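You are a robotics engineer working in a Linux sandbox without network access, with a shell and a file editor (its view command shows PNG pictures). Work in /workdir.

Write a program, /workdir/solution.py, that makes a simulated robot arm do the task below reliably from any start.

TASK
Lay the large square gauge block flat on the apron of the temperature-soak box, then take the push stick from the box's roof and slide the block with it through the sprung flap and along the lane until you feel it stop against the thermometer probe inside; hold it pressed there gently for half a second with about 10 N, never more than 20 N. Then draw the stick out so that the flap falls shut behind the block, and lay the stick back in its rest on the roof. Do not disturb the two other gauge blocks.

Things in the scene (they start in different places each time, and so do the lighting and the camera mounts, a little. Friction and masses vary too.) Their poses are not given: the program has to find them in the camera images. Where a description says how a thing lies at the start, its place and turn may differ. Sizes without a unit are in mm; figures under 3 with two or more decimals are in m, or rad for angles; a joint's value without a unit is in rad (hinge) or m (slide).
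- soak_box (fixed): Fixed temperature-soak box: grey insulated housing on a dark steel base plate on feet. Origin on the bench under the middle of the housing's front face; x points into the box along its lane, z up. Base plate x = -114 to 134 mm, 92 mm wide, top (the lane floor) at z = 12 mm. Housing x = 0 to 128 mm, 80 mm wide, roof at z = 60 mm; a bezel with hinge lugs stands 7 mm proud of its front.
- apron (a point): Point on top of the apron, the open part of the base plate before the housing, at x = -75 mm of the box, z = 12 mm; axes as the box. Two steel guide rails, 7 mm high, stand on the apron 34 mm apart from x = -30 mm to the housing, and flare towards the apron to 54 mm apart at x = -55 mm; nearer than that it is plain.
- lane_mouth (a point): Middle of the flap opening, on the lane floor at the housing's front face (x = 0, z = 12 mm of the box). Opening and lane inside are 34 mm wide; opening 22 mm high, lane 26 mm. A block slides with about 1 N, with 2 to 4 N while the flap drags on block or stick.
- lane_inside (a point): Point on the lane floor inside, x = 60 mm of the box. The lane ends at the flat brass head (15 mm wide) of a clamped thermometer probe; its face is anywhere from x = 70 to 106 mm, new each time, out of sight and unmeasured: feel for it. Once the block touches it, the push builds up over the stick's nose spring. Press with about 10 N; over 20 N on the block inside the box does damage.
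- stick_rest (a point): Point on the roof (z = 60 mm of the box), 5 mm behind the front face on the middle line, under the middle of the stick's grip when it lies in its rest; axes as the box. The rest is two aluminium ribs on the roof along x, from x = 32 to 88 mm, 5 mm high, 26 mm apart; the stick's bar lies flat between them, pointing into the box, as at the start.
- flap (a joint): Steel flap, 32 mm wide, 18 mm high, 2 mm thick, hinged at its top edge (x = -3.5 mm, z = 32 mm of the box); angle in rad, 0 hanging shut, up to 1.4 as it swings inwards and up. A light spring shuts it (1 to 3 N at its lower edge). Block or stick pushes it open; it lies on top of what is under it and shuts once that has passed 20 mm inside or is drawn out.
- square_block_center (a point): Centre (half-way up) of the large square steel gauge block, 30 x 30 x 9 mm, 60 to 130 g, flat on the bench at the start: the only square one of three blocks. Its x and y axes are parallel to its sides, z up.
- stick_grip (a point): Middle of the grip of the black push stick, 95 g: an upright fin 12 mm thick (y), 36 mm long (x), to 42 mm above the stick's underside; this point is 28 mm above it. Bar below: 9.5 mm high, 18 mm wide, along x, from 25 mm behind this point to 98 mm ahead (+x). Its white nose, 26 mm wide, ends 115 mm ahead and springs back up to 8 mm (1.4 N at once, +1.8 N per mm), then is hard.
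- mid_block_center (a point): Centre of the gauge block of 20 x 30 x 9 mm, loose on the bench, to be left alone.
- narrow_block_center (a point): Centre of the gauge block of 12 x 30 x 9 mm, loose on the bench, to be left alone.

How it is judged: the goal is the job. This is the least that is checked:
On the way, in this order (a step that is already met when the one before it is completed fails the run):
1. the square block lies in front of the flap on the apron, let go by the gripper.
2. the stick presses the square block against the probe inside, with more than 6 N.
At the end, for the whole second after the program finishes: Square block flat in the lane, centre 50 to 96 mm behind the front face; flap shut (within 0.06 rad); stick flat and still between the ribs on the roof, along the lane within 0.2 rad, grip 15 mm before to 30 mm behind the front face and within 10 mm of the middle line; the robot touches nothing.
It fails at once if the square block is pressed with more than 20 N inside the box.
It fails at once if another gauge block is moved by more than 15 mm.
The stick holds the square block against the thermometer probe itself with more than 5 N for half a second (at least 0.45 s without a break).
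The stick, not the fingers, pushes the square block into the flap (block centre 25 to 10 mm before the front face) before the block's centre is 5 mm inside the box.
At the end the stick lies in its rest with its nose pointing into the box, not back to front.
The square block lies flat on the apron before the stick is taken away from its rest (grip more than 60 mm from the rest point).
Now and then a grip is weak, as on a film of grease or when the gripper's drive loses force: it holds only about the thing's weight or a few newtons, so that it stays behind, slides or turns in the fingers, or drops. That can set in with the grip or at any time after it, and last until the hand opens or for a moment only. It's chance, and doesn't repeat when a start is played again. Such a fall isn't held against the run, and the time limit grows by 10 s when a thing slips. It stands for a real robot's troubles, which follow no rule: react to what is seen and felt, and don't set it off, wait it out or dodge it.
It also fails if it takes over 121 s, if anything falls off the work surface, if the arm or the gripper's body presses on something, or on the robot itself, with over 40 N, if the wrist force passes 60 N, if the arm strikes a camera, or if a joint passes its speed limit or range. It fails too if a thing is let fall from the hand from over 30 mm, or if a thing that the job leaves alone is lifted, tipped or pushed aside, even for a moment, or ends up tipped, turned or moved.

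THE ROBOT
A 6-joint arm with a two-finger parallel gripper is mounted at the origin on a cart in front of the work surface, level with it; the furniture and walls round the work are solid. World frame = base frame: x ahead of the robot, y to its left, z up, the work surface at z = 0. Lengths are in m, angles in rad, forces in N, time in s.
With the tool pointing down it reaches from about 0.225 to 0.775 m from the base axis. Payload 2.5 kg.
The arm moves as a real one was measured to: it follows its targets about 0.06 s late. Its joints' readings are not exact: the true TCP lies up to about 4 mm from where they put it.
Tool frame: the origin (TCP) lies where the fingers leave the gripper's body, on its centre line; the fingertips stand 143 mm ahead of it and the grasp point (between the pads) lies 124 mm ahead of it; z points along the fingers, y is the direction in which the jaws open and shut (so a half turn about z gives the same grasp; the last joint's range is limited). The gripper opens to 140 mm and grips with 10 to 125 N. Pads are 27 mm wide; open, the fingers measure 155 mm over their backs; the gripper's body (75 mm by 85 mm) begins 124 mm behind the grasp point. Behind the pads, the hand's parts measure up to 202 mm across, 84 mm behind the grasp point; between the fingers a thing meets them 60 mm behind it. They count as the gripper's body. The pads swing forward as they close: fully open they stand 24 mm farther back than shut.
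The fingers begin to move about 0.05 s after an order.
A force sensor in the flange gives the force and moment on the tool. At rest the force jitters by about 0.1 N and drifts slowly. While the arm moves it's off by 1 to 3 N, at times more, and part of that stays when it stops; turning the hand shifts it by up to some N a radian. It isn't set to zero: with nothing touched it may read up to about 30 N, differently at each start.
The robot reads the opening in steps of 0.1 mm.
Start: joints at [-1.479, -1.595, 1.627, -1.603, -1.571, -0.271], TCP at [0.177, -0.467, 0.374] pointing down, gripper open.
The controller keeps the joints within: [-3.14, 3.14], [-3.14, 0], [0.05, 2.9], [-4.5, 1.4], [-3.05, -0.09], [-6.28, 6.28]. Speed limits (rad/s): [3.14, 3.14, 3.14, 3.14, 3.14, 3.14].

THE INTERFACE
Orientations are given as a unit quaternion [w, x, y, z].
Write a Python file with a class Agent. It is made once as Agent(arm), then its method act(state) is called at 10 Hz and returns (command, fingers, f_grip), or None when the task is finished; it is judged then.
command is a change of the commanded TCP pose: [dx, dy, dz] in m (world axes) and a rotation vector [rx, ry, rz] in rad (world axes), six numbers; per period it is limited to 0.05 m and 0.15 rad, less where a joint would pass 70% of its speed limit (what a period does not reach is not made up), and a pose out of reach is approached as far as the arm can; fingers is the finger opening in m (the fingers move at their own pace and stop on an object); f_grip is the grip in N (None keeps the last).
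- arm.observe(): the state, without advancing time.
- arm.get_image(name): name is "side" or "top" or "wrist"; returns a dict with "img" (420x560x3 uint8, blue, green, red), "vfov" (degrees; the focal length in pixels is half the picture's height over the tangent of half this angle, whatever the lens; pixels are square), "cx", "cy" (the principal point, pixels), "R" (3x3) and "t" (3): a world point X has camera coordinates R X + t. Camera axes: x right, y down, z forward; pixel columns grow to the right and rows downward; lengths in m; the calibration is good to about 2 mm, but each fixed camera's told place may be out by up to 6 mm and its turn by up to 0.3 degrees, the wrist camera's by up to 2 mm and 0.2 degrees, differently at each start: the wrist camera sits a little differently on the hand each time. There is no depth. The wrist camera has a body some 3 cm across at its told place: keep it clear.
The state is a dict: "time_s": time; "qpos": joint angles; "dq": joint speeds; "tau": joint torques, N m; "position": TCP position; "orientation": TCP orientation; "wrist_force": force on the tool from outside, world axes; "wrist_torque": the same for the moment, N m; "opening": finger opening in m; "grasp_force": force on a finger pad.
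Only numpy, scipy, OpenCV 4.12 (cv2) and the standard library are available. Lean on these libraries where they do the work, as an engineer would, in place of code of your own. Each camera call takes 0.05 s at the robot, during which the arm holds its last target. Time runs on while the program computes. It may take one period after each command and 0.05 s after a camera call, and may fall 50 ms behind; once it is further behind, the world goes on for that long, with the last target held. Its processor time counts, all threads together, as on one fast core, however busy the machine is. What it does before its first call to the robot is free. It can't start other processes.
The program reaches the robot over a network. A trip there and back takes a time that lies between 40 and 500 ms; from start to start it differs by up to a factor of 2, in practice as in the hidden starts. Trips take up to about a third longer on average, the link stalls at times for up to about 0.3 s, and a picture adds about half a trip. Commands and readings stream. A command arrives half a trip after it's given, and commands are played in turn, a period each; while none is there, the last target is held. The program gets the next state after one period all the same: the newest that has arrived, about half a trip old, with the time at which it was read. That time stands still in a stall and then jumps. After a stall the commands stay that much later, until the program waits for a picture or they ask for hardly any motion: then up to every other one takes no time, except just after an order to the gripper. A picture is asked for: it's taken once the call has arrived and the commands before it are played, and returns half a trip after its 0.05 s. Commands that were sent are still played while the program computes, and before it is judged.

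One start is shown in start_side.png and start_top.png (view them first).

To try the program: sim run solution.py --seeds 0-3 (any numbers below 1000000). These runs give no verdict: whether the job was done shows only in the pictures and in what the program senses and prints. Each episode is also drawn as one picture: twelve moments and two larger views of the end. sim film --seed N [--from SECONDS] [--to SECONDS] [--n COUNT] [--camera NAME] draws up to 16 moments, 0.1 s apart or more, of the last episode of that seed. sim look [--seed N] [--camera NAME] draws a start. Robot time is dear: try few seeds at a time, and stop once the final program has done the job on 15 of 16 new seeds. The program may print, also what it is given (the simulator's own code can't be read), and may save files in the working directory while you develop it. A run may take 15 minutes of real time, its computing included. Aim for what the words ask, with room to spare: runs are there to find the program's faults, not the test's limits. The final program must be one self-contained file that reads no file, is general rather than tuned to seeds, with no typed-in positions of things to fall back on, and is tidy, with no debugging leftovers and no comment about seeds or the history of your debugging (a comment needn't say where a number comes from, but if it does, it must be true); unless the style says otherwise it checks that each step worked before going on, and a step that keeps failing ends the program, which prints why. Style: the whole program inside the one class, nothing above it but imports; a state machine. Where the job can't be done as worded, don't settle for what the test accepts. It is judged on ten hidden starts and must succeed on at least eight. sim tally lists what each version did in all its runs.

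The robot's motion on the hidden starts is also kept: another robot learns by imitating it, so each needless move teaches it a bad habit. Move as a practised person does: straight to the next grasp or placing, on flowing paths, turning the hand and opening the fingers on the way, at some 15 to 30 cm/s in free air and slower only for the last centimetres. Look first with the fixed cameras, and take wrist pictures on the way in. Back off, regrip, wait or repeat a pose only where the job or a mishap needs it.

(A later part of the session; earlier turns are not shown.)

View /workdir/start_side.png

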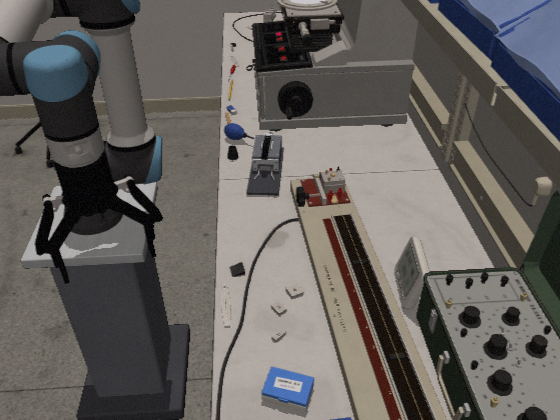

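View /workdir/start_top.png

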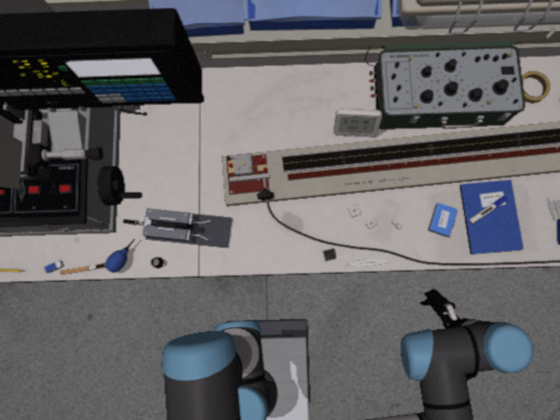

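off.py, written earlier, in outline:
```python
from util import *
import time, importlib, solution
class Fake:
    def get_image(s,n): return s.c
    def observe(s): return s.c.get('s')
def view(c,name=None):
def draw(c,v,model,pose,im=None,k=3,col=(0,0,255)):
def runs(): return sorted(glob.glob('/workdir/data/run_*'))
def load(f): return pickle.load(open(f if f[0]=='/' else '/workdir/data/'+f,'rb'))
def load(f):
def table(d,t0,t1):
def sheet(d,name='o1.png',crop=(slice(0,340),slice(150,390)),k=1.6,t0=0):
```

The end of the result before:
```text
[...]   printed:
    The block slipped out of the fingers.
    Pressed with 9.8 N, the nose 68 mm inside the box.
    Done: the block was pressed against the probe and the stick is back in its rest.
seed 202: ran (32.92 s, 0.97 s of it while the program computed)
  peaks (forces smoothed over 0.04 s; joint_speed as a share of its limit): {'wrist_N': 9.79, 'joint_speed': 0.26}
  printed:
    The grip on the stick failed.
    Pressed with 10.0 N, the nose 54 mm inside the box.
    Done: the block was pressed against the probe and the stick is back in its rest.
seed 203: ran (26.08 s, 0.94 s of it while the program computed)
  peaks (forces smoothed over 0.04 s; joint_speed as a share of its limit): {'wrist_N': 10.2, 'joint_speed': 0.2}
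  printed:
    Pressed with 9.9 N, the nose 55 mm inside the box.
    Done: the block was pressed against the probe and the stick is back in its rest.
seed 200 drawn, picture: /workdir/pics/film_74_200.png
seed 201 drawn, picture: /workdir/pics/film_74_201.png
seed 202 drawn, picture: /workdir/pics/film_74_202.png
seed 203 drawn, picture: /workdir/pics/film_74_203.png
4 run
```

```bash
cd /workdir && sim run solution.py --seeds 204-207 | grep -v drawn; cat > ends.py <<'E'
import sys,glob,cv2,numpy as np
ims=[]
for s in range(int(sys.argv[1]),int(sys.argv[2])+1):
    im=cv2.imread(sorted(glob.glob(f'pics/film_*_{s}.png'))[-1])
    e=np.hstack([im[690:1060,200:370],im[760:1130,880:1200]]); cv2.putText(e,str(s),(4,24),0,.8,(0,0,255),2) if False else None
    e=np.ascontiguousarray(e); cv2.putText(e,str(s),(4,24),0,.8,(0,0,255),2); ims.append(e)
cv2.imwrite('o1.png',np.vstack([np.hstack(ims[i:i+4]) for i in range(0,len(ims),4)]))
E
python3 ends.py 200 207
```

View /workdir/o1.png

```text
seed 204: ran (31.04 s, 0.93 s of it while the program computed)
  peaks (forces smoothed over 0.04 s; joint_speed as a share of its limit): {'wrist_N': 10.47, 'joint_speed': 0.26}
  printed:
    The grip on the stick failed.
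    Pressed with 9.5 N, the nose 44 mm inside the box.
    Done: the block was pressed against the probe and the stick is back in its rest.
seed 205: ran (31.95 s, 0.95 s of it while the program computed)
  peaks (forces smoothed over 0.04 s; joint_speed as a share of its limit): {'wrist_N': 10.97, 'joint_speed': 0.26}
  printed:
    The stick has slipped in the fingers.
    Pressed with 10.0 N, the nose 59 mm inside the box.
    Done: the block was pressed against the probe and the stick is back in its rest.
seed 206: ran (36.62 s, 0.94 s of it while the program computed)
  peaks (forces smoothed over 0.04 s; joint_speed as a share of its limit): {'wrist_N': 10.76, 'joint_speed': 0.27}
  printed:
    The stick has slipped in the fingers.
    The stick has slipped in the fingers.
    Pressed with 9.9 N, the nose 76 mm inside the box.
    Done: the block was pressed against the probe and the stick is back in its rest.
seed 207: ran (29.66 s, 0.96 s of it while the program computed)
  peaks (forces smoothed over 0.04 s; joint_speed as a share of its limit): {'wrist_N': 10.83, 'joint_speed': 0.23}
  printed:
    Pressed with 9.8 N, the nose 73 mm inside the box.
    Done: the block was pressed against the probe and the stick is back in its rest.
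4 run
Traceback (most recent call last):
  File "/workdir/ends.py", line 5, in <module>
    e=np.hstack([im[690:1060,200:370],im[760:1130,880:1200]]); cv2.putText(e,str(s),(4,24),0,.8,(0,0,255),2) if False else None
ValueError: all the input array dimensions except for the concatenation axis must match exactly, but along dimension 0, the array at index 0 has size 370 and the array at index 1 has size 365
```

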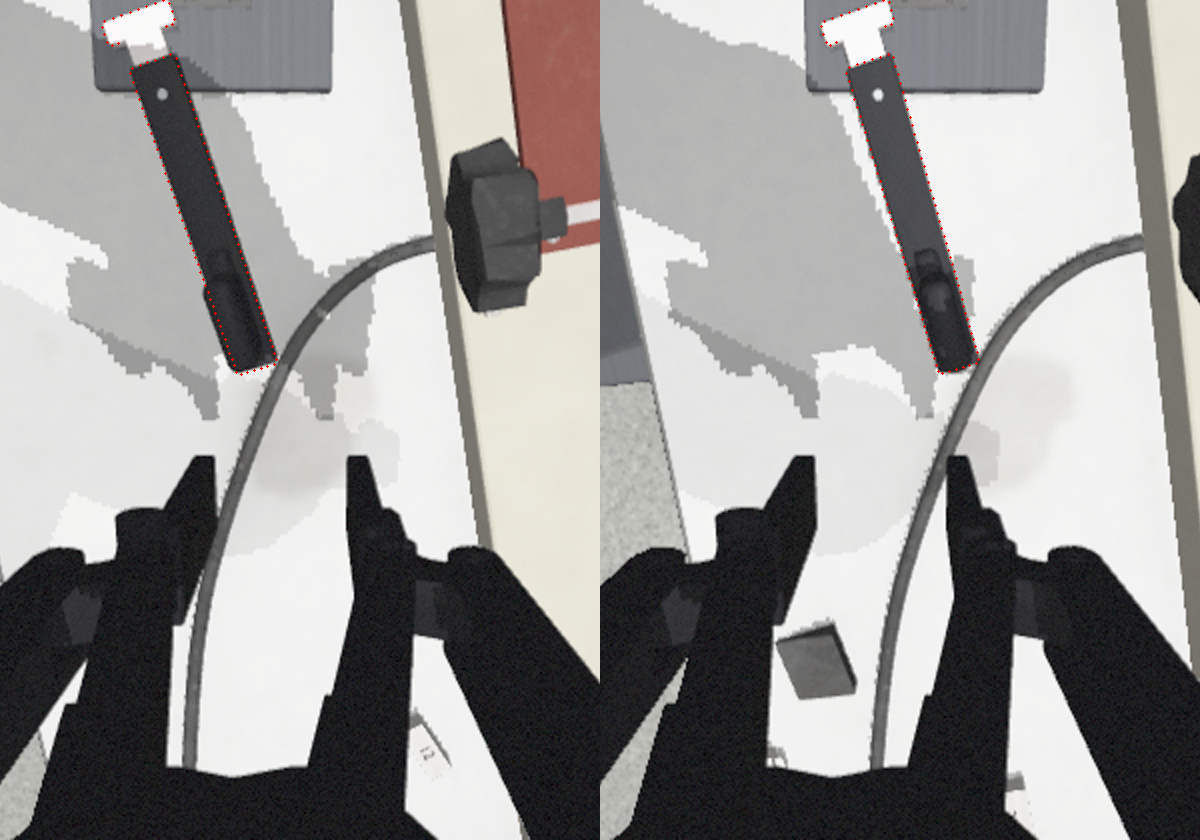

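```bash
cd /workdir && sed -i 's/760:1130/750:1120/' ends.py && python3 ends.py 200 207; sim film --seed 204 --from 10.5 --to 16.5 --n 16 --camera wrist; python3 mkdev.py; sim run dev.py --seeds 204 | grep -v -e match -e fit
```

View /workdir/o1.png

```text
picture: /workdir/pics/part_3_204.png
seed 204: ran (26.81 s, 1.0 s of it while the program computed)
  peaks (forces smoothed over 0.04 s; joint_speed as a share of its limit): {'wrist_N': 10.9, 'joint_speed': 0.26}
  printed:
    run_1799223893.0044.pkl
    0.0 survey
    0.9 pick_block
    6.4 place_block
    9.6 pick_stick
    12.8 bring_stick
    16.1 push_block
    Pressed with 9.4 N, the nose 44 mm inside the box.
    20.4 return_stick
    22.6 stow_stick
    Done: the block was pressed against the probe and the stick is back in its rest.
seed 204 drawn, picture: /workdir/pics/film_79_204.png
1 run
```

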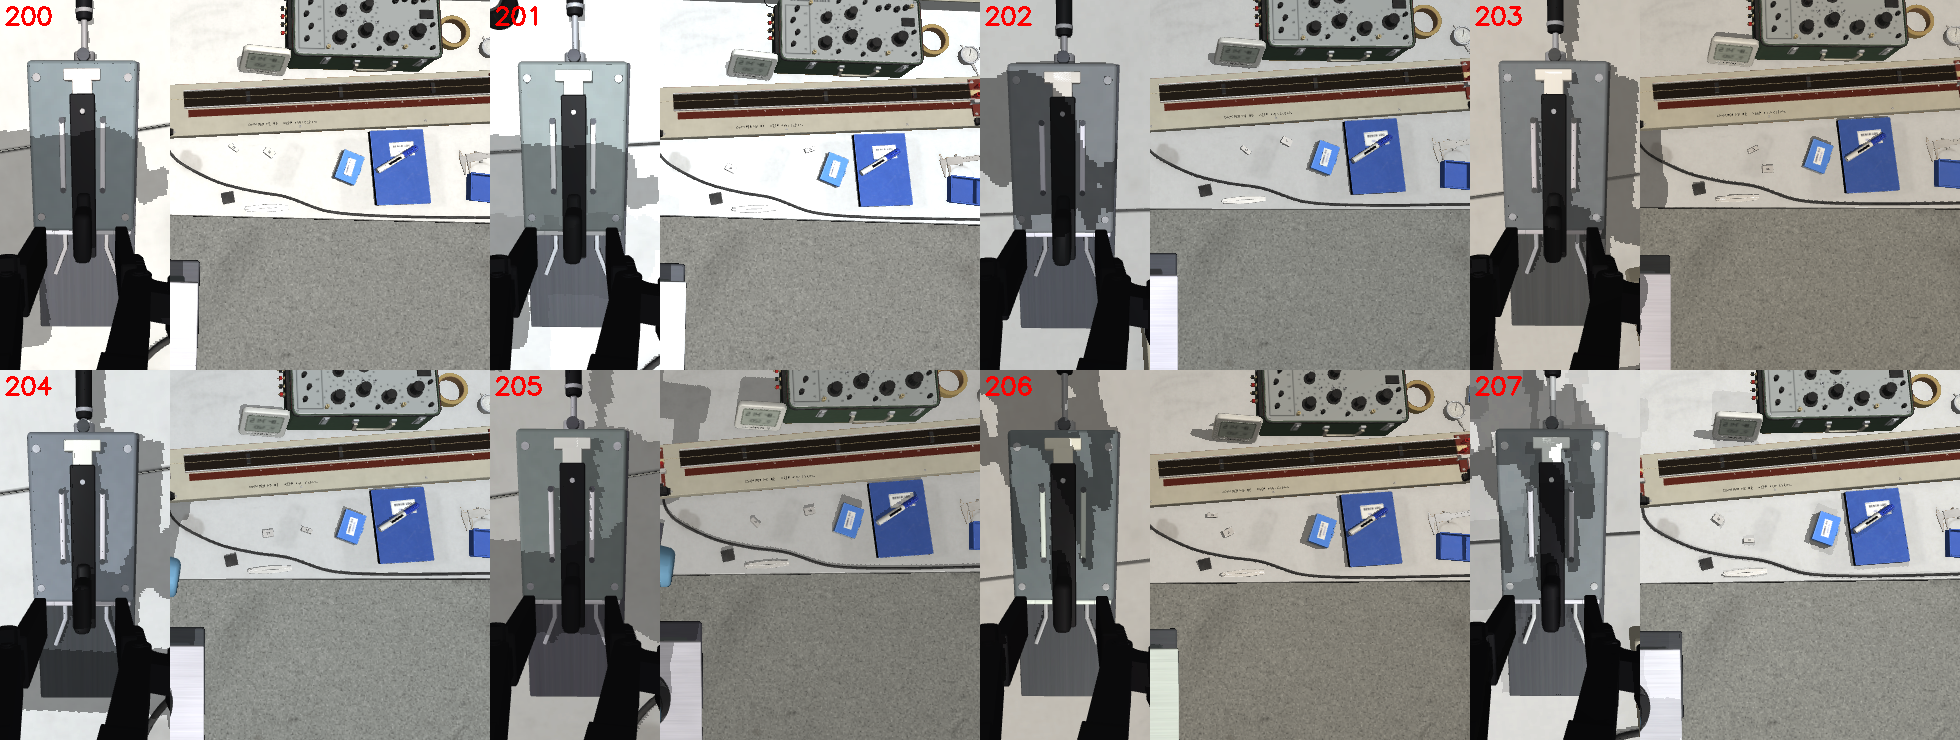

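```bash
cd /workdir && sim run solution.py --seeds 208-211 | grep -v drawn
```

```text
seed 208: ran (35.16 s, 1.65 s of it while the program computed)
  peaks (forces smoothed over 0.04 s; joint_speed as a share of its limit): {'wrist_N': 58.41, 'joint_speed': 0.29}
  printed:
    The grip on the block failed.
    The grip on the block failed.
    Pressed with 9.5 N, the nose 77 mm inside the box.
    Done: the block was pressed against the probe and the stick is back in its rest.
seed 209: ran (28.2 s, 1.06 s of it while the program computed)
  peaks (forces smoothed over 0.04 s; joint_speed as a share of its limit): {'wrist_N': 10.17, 'joint_speed': 0.29}
  printed:
    Pressed with 10.4 N, the nose 49 mm inside the box.
    Done: the block was pressed against the probe and the stick is back in its rest.
seed 210: ran (25.92 s, 0.95 s of it while the program computed)
  peaks (forces smoothed over 0.04 s; joint_speed as a share of its limit): {'wrist_N': 10.79, 'joint_speed': 0.26}
  printed:
    Pressed with 9.8 N, the nose 44 mm inside the box.
    Done: the block was pressed against the probe and the stick is back in its rest.
seed 211: ran (30.1 s, 1.03 s of it while the program computed)
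  peaks (forces smoothed over 0.04 s; joint_speed as a share of its limit): {'wrist_N': 10.17, 'joint_speed': 0.24}
  printed:
    The stick has slipped in the fingers.
    Pressed with 9.7 N, the nose 55 mm inside the box.
    Done: the block was pressed against the probe and the stick is back in its rest.
4 run
```

```bash
cd /workdir && sim film --seed 208 --from 3 --to 13 --n 16 --camera wrist; sim run dev.py --seeds 208
```

View /workdir/pics/part_4_208.png

```text
picture: /workdir/pics/part_4_208.png
seed 208: ran (43.14 s, 3.14 s of it while the program computed)
  peaks (forces smoothed over 0.04 s; joint_speed as a share of its limit): {'wrist_N': 57.82, 'joint_speed': 0.29}
  printed:
    run_1799223972.8603.pkl
    0.0 survey
    0.8 pick_block
    3.8   fit fingers -0.8 -0.7 -0.0  0.000 0.000 q=1.00 (0.01s)
    3.8   match 0.74 0.67 0.71
    The grip on the block failed.
    5.2 find_block
    6.3   match 0.96 0.80 0.75
    The grip on the block failed.
    8.1 find_block
    9.2   match 0.97 0.83 0.77
    11.3 place_block
    14.2   fit box 1.4 -2.4 1.8  0.004 0.000 q=0.95 (0.09s)
    15.2 pick_stick
    16.7   fit block -0.4 1.0 0.0  -0.001 0.000 q=1.00 (0.01s)
    16.7   fit stick_front 1.7 2.8 0.0  -0.010 0.000 q=1.00 (0.03s)
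    18.3   fit stick_front 0.2 -0.2 0.0  0.003 -0.009 q=1.00 (0.02s)
    18.3 bring_stick
    19.3   fit stick_front -0.6 -0.1 0.0  -0.004 0.056 q=1.00 (0.02s)
    21.4   fit block 0.8 -1.4 0.0  -0.000 0.000 q=1.00 (0.01s)
    21.4   fit stick_front 0.5 -0.2 -0.0  -0.000 0.042 q=0.98 (0.02s)
    The stick has sagged onto the apron and is carried a little higher.
    21.4 push_block
    The push jammed or the stick gave way in the fingers.
    22.9 find_stick
    25.3   fit stick -191.8 -0.9 12.0  0.003 0.000 q=0.74 (0.22s)
    25.3   fit stick -216.1 -0.8 4.3  -0.000 -0.072 q=0.97 (1.25s)
    25.3   fit stick -216.0 -0.9 2.4  0.000 -0.095 q=0.94 (0.04s)
    25.3   fit stick -216.0 -0.9 2.4  0.000 -0.095 q=0.94 (0.04s)
    25.3   fit stick -216.0 -0.9 2.4  0.000 -0.095 q=0.94 (0.04s)
    29.0   fit stick_front 0.1 0.0 -0.0  -0.001 -0.004 q=1.00 (0.02s)
    29.0 push_block
    Pressed with 9.9 N, the nose 77 mm inside the box.
    36.5 return_stick
    39.0   fit stick_front -0.0 -0.2 0.0  0.002 -0.017 q=1.00 (0.02s)
    39.0 stow_stick
    41.7   fit stick_front 0.3 -0.2 0.0  0.001 0.000 q=1.00 (0.03s)
    Done: the block was pressed against the probe and the stick is back in its rest.
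seed 208 drawn, picture: /workdir/pics/film_84_208.png
1 run
```

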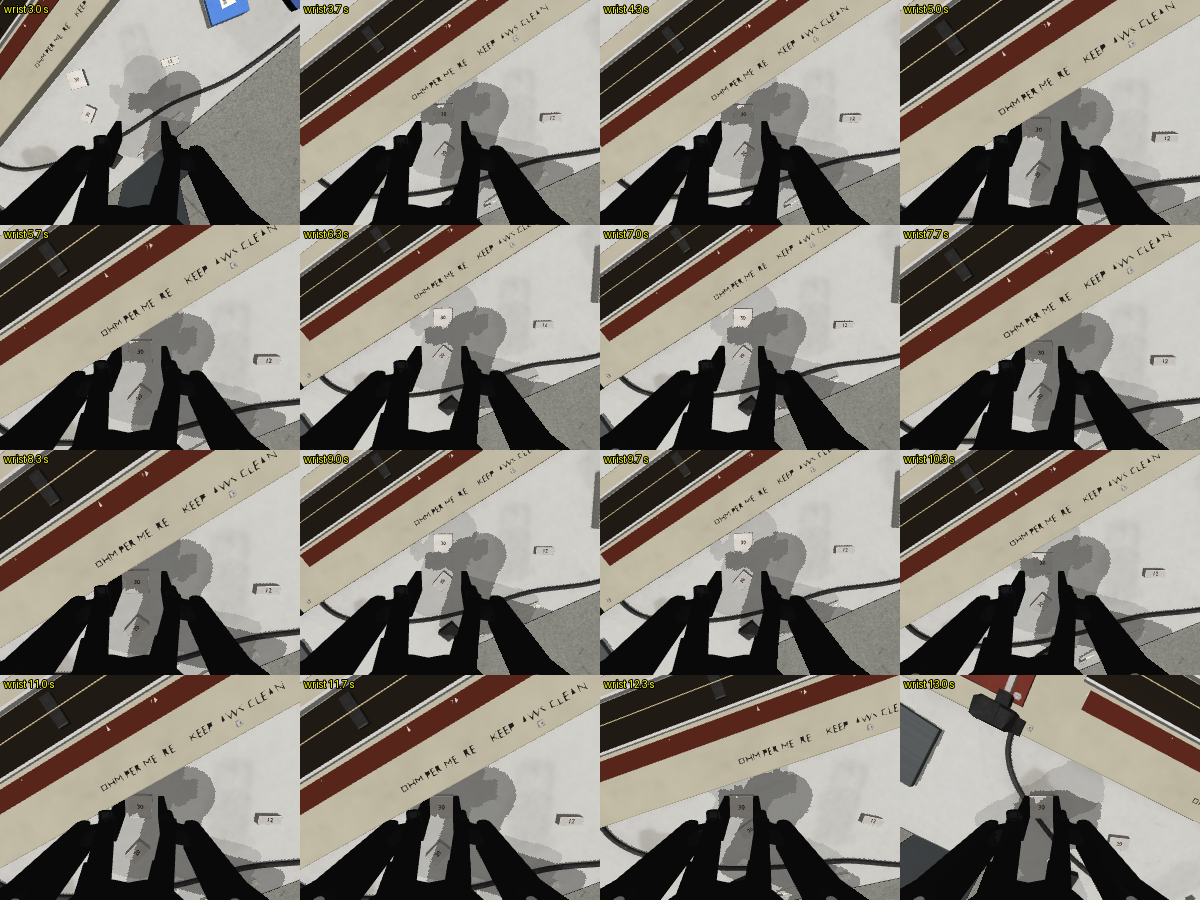

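```bash
cd /workdir && cat > t16.py <<'E'
from off import *
d=load('run_1799223972.8603.pkl'); table(d,4.2,5.7); print(); table(d,7.3,8.6); print(); table(d,10.4,11.5); print(); table(d,21.2,23)
W=[c for c in d['pic'] if c['name']=='wrist']; A.box=d['log'][-1][3]; row=[]
for c in W[:3]:
    v=view(c); A.hand=c['hand']; g=A.at_height(A.offset(c['hand'],x=0.015),0); b=A.match_block(v,g,0.05)
    b[3]=A.nearest_turn(b[3],A.hand[3],np.pi/2); o=A.free_grasps(v,b); print(b)
    print([(A.relative(b,g)[[0,1,3]].round(3).tolist(),bool(t)) for g,t in o[:6]])
    im=cv2.resize(c['img'],None,fx=3,fy=3,interpolation=cv2.INTER_CUBIC)
    for sg in(1,-1):
      for z,col in((0,(0,0,255)),(.02,(0,255,0))):
        P=np.array([A.offset(b,x=x,y=sg*y,z=z)[:3] for x,y in((-.0135,.025),(.0135,.025),(.0135,.0325),(-.0135,.0325))])
        cv2.polylines(im,[(A.project(v,P)*3+1).round().astype('i4')],True,col)
    row.append(im[300:950,500:1100])
c=d['pic'][0]; v=view(c); p=A.plan_view(v,c['img'],A.at_height(b,.009),.1,.2/649); row.append(cv2.resize(p,(650,650)))
cv2.imwrite('o1.png',np.hstack([row[0],row[1],row[3]]))
E
python3 t16.py | cut -c1-170
```

View /workdir/o1.png

```text
 4.28 cmd  -439.8 -109.4   24.9  at  -434.6 -102.2   59.1  F   0.0   0.0   0.0  M  0.00  0.00  0.00  op  50.0/ 50 g  0.0
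 4.37 cmd  -440.3 -110.0   18.4  at  -435.3 -103.2   55.2  F   0.1  -0.0  -0.0  M  0.01 -0.01 -0.00  op  50.0/ 50 g  0.0
 4.48 cmd  -440.3 -110.1   13.4  at  -437.1 -105.7   44.0  F  -0.4  -0.8  -0.6  M -0.00  0.01  0.00  op  50.0/ 50 g  0.0
 4.58 cmd  -440.3 -110.1    8.7  at  -438.9 -107.1   33.4  F  -0.1  16.0  15.6  M  4.99 -0.89  0.43  op  50.0/ 50 g  7.9
 4.68 cmd  -440.3 -110.1    5.3  at  -440.5 -107.7   23.8  F   2.4  28.8  28.6  M  9.02 -1.62  0.78  op  49.9/ 50 g 14.5
 4.78 cmd  -440.3 -110.1    4.1  at  -441.2 -107.9   18.1  F   2.0  33.9  34.2  M 10.29 -1.60  0.87  op  49.9/ 50 g 16.9
 4.88 cmd  -440.3 -110.1    4.0  at  -441.5 -107.9   13.9  F   1.0  35.9  37.6  M 10.80 -1.49  0.90  op  49.9/ 50 g 17.8
 4.98 cmd  -440.3 -110.1    4.0  at  -441.8 -108.0    9.4  F   0.8  36.9  39.1  M 10.97 -1.21  0.90  op  49.9/ 50 g 18.5
 5.08 cmd  -440.3 -110.1    4.0  at  -441.9 -108.0    6.9  F   0.2  37.2  40.9  M 11.03 -1.10  0.90  op  49.9/ 50 g 18.9
 5.17 cmd  -440.2 -109.8    4.7  at  -442.0 -108.0    6.0  F   0.4  37.9  41.5  M 11.21 -1.13  0.92  op  49.9/ 50 g 19.2
 5.28 cmd  -438.6 -106.2   12.6  at  -442.1 -108.0    5.9  F   0.7  38.2  42.1  M 11.37 -1.24  0.93  op  49.9/ 50 g 19.5
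 5.38 cmd  -434.7  -97.3   32.3  at  -442.1 -108.0    5.9  F   0.4  38.3  41.9  M 11.34 -1.22  0.93  op  49.9/ 50 g 19.4
 5.48 cmd  -429.8  -86.3   56.7  at  -442.0 -107.9    6.1  F  -1.5  34.2  34.9  M 10.23 -0.43  0.79  op  49.9/ 50 g 17.6
 5.58 cmd  -425.9  -77.4   76.4  at  -441.3 -107.0    7.6  F  -5.8   5.1  -6.0  M  1.68  1.73  0.01  op  49.9/ 50 g  2.9
 5.66 cmd  -424.3  -73.8   84.3  at  -438.3 -104.8   13.9  F  -0.4  -1.5  -3.6  M -0.15  0.03 -0.00  op  50.0/ 50 g  0.0

 7.33 cmd  -439.7 -110.1   19.6  at  -431.5  -90.8   56.6  F   0.0   0.0   0.0  M  0.00  0.00  0.00  op  42.0/ 42 g  0.0
 7.43 cmd  -439.8 -110.3   14.3  at  -434.3  -97.4   45.5  F  -0.4   1.4  -0.2  M  0.01 -0.01 -0.01  op  42.0/ 42 g  0.0
 7.53 cmd  -439.8 -110.3    9.3  at  -436.8 -103.4   35.1  F   0.1   0.7   0.0  M -0.02  0.01 -0.00  op  42.0/ 42 g  0.0
 7.63 cmd  -439.8 -110.3    5.6  at  -438.9 -108.3   24.7  F  -0.3  -0.2  -0.1  M -0.04  0.03 -0.01  op  42.0/ 42 g  0.0
 7.73 cmd  -439.8 -110.3    4.1  at  -439.9 -109.2   18.3  F   0.9  13.7  14.3  M  4.35 -0.60  0.32  op  42.0/ 42 g  7.1
 7.83 cmd  -439.8 -110.3    4.0  at  -440.4 -109.4   13.5  F   0.2  15.9  16.9  M  4.87 -0.35  0.33  op  42.0/ 42 g  8.1
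 7.93 cmd  -439.8 -110.3    4.0  at  -440.6 -109.4    9.0  F  -1.0  16.4  17.1  M  4.82 -0.09  0.32  op  42.0/ 50 g  8.2
 8.02 cmd  -439.8 -110.3    4.0  at  -440.6 -109.3    6.3  F  -1.6  16.0  16.5  M  4.65  0.09  0.30  op  42.0/ 50 g  8.0
 8.11 cmd  -439.6 -110.0    4.7  at  -440.7 -109.3    5.0  F  -1.3  16.4  17.3  M  4.79  0.04  0.31  op  42.0/ 50 g  8.3
 8.23 cmd  -438.0 -106.4   12.6  at  -441.8 -108.8    4.8  F -25.9  23.5   5.3  M  7.12  7.79 -0.04  op  47.0/ 50 g 13.3
 8.33 cmd  -434.1  -97.5   32.3  at  -443.3 -108.1    4.6  F -20.2  22.0   8.9  M  6.68  5.92  0.07  op  49.6/ 50 g 12.5
 8.43 cmd  -429.3  -86.5   56.7  at  -443.3 -108.0    4.7  F -21.1  18.8   3.5  M  5.82  6.42 -0.03  op  49.6/ 50 g 11.0
 8.53 cmd  -425.4  -77.6   76.4  at  -441.1 -106.9    6.6  F  -5.2   6.1  -5.7  M  1.84  1.76  0.01  op  49.8/ 50 g  3.2

10.47 cmd  -439.8 -110.3    9.3  at  -436.5 -103.0   36.0  F   0.0   0.0   0.0  M  0.00  0.00  0.00  op  42.0/ 42 g  0.0
10.53 cmd  -439.8 -110.3    5.6  at  -438.2 -106.6   29.1  F  -0.0  -0.2  -0.4  M -0.09  0.04 -0.01  op  42.0/ 42 g  0.0
10.53 cmd  -439.8 -110.3    4.1  at  -438.2 -106.6   29.1  F  -0.0  -0.2  -0.4  M -0.09  0.04 -0.01  op  42.0/ 42 g  0.0
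10.78 cmd  -439.8 -110.3    4.0  at  -440.0 -109.6   14.5  F   0.0   8.4   8.8  M  2.49 -0.06  0.18  op  42.0/ 42 g  4.1
10.88 cmd  -439.8 -110.3    4.0  at  -440.1 -109.7   14.3  F   1.9  11.2  13.5  M  3.38 -0.70  0.27  op  42.0/  0 g  5.4
10.97 cmd  -439.8 -110.3    4.0  at  -440.3 -109.8   11.1  F  -0.3  10.7  12.3  M  3.22 -0.02  0.22  op  42.0/  0 g  5.4
11.07 cmd  -439.8 -110.3    4.0  at  -440.4 -109.7    7.2  F  -0.5  10.8  11.6  M  3.02  0.10  0.20  op  42.0/  0 g  5.2
11.07 cmd  -439.8 -110.3    4.0  at  -440.4 -109.7    7.2  F  -0.5  10.8  11.6  M  3.02  0.10  0.20  op  42.0/  0 g  5.2
11.28 cmd  -439.8 -110.3    4.4  at  -439.9 -110.4    4.3  F   0.6   1.2   4.7  M  0.23  0.04 -0.00  op  28.8/  0 g 17.0
11.38 cmd  -439.8 -110.3    8.4  at  -439.9 -110.4    4.3  F   0.4   1.7   4.0  M  0.40  0.03 -0.00  op  28.8/  0 g 16.8
11.47 cmd  -439.2 -110.1   18.6  at  -439.9 -110.4    4.3  F   0.6   1.7   3.8  M  0.40  0.04 -0.00  op  28.8/  0 g 16.8

21.46 cmd  -215.7    0.0   30.9  at  -216.2   -0.3   30.4  F   0.0   0.0   0.0  M  0.00  0.00  0.00  op  10.5/  0 g 33.1
21.53 cmd  -213.9    0.0   32.0  at  -216.2   -0.2   30.3  F  -0.0   0.2  -0.1  M -0.01 -0.00 -0.01  op  10.5/  0 g 33.1
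21.66 cmd  -210.5    0.0   32.5  at  -216.1   -0.2   30.4  F  -0.1  -0.4   0.2  M  0.00 -0.01  0.00  op   9.2/  0 g 60.8
21.74 cmd  -206.5    0.0   32.5  at  -216.0   -0.2   30.6  F   0.0  -0.3  -0.5  M -0.08  0.07 -0.02  op   9.2/  0 g 60.8
21.86 cmd  -202.4    0.0   32.5  at  -215.1   -0.1   31.5  F   1.2  -1.1  -4.5  M -0.39  0.12 -0.12  op   9.2/  0 g 60.3
21.96 cmd  -202.5   -0.0   32.5  at  -213.6   -0.1   32.4  F -10.6   0.7  -3.8  M -0.10  4.09 -0.02  op   9.2/ 12 g 60.4
22.06 cmd  -203.9    0.0   32.2  at  -209.2    0.0   32.5  F   1.2  -0.8  -6.4  M -0.38  0.14 -0.11  op   9.2/ 12 g 60.2
22.16 cmd  -207.6    0.0   31.5  at  -205.0    0.1   32.5  F   1.5  -0.8  -6.9  M -0.36  0.15 -0.11  op   9.2/ 12 g 60.2
22.23 cmd  -212.4    0.0   30.5  at  -202.6    0.1   32.5  F   2.2  -0.5  -7.1  M -0.36  0.10 -0.11  op  10.9/ 12 g 24.8
22.33 cmd  -216.1    0.0   29.8  at  -202.7    0.1   32.4  F   1.7  -1.2  -7.0  M -0.38  0.12 -0.11  op  11.9/ 12 g  3.9
22.43 cmd  -217.5    0.0   29.5  at  -204.4    0.0   32.1  F   1.5  -0.6  -6.4  M -0.36  0.08 -0.11  op  11.9/ 12 g  3.9
22.54 cmd  -217.6    0.0   29.5  at  -208.5   -0.0   31.3  F   1.2  -1.0  -5.9  M -0.38 -0.06 -0.11  op  11.9/ 12 g  4.0
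22.66 cmd  -217.6    0.0   29.5  at  -213.4   -0.0   30.4  F   1.3  -0.8  -5.2  M -0.37 -0.02 -0.11  op  11.9/ 44 g  4.0
22.73 cmd  -217.6    0.0   29.5  at  -215.9    0.0   29.9  F   0.5  -1.1  -6.3  M -0.38  0.21 -0.10  op  11.9/ 44 g  3.9
22.86 cmd  -217.6    0.0   29.9  at  -217.5    0.0   29.5  F   1.3  -0.6  -6.0  M -0.37 -0.02 -0.11  op  11.9/ 44 g  4.0
22.93 cmd  -217.6    0.0   34.1  at  -217.6   -0.0   29.5  F   1.2  -0.7  -6.1  M -0.36  0.14 -0.11  op  12.8/ 44 g  0.0
[ 0.5395 -0.3055  0.     -0.4887  0.      0.    ]
[([0.008, -0.0, 0.0], False), ([0.0, 0.0, 1.571], False), ([0.0, 0.0, 0.0], True), ([0.0, -0.008, 1.571], True), ([-0.0, 0.008, 1.571], False), ([-0.008, 0.0, 0.0], True)
[ 0.5401 -0.3057  0.     -0.4887  0.      0.    ]
[([0.0, 0.0, 0.0], False), ([-0.008, 0.0, 0.0], False), ([0.008, -0.0, 0.0], False), ([0.0, 0.0, 1.571], False), ([0.0, -0.008, 1.571], False), ([-0.0, 0.008, 1.571], Fal
[ 0.5401 -0.3057  0.     -0.4887  0.      0.    ]
[([0.0, 0.0, 0.0], False), ([-0.008, 0.0, 0.0], False), ([0.008, -0.0, 0.0], False), ([0.0, -0.008, 1.571], False), ([0.0, 0.0, 1.571], False), ([-0.0, 0.008, 1.571], Fal
```

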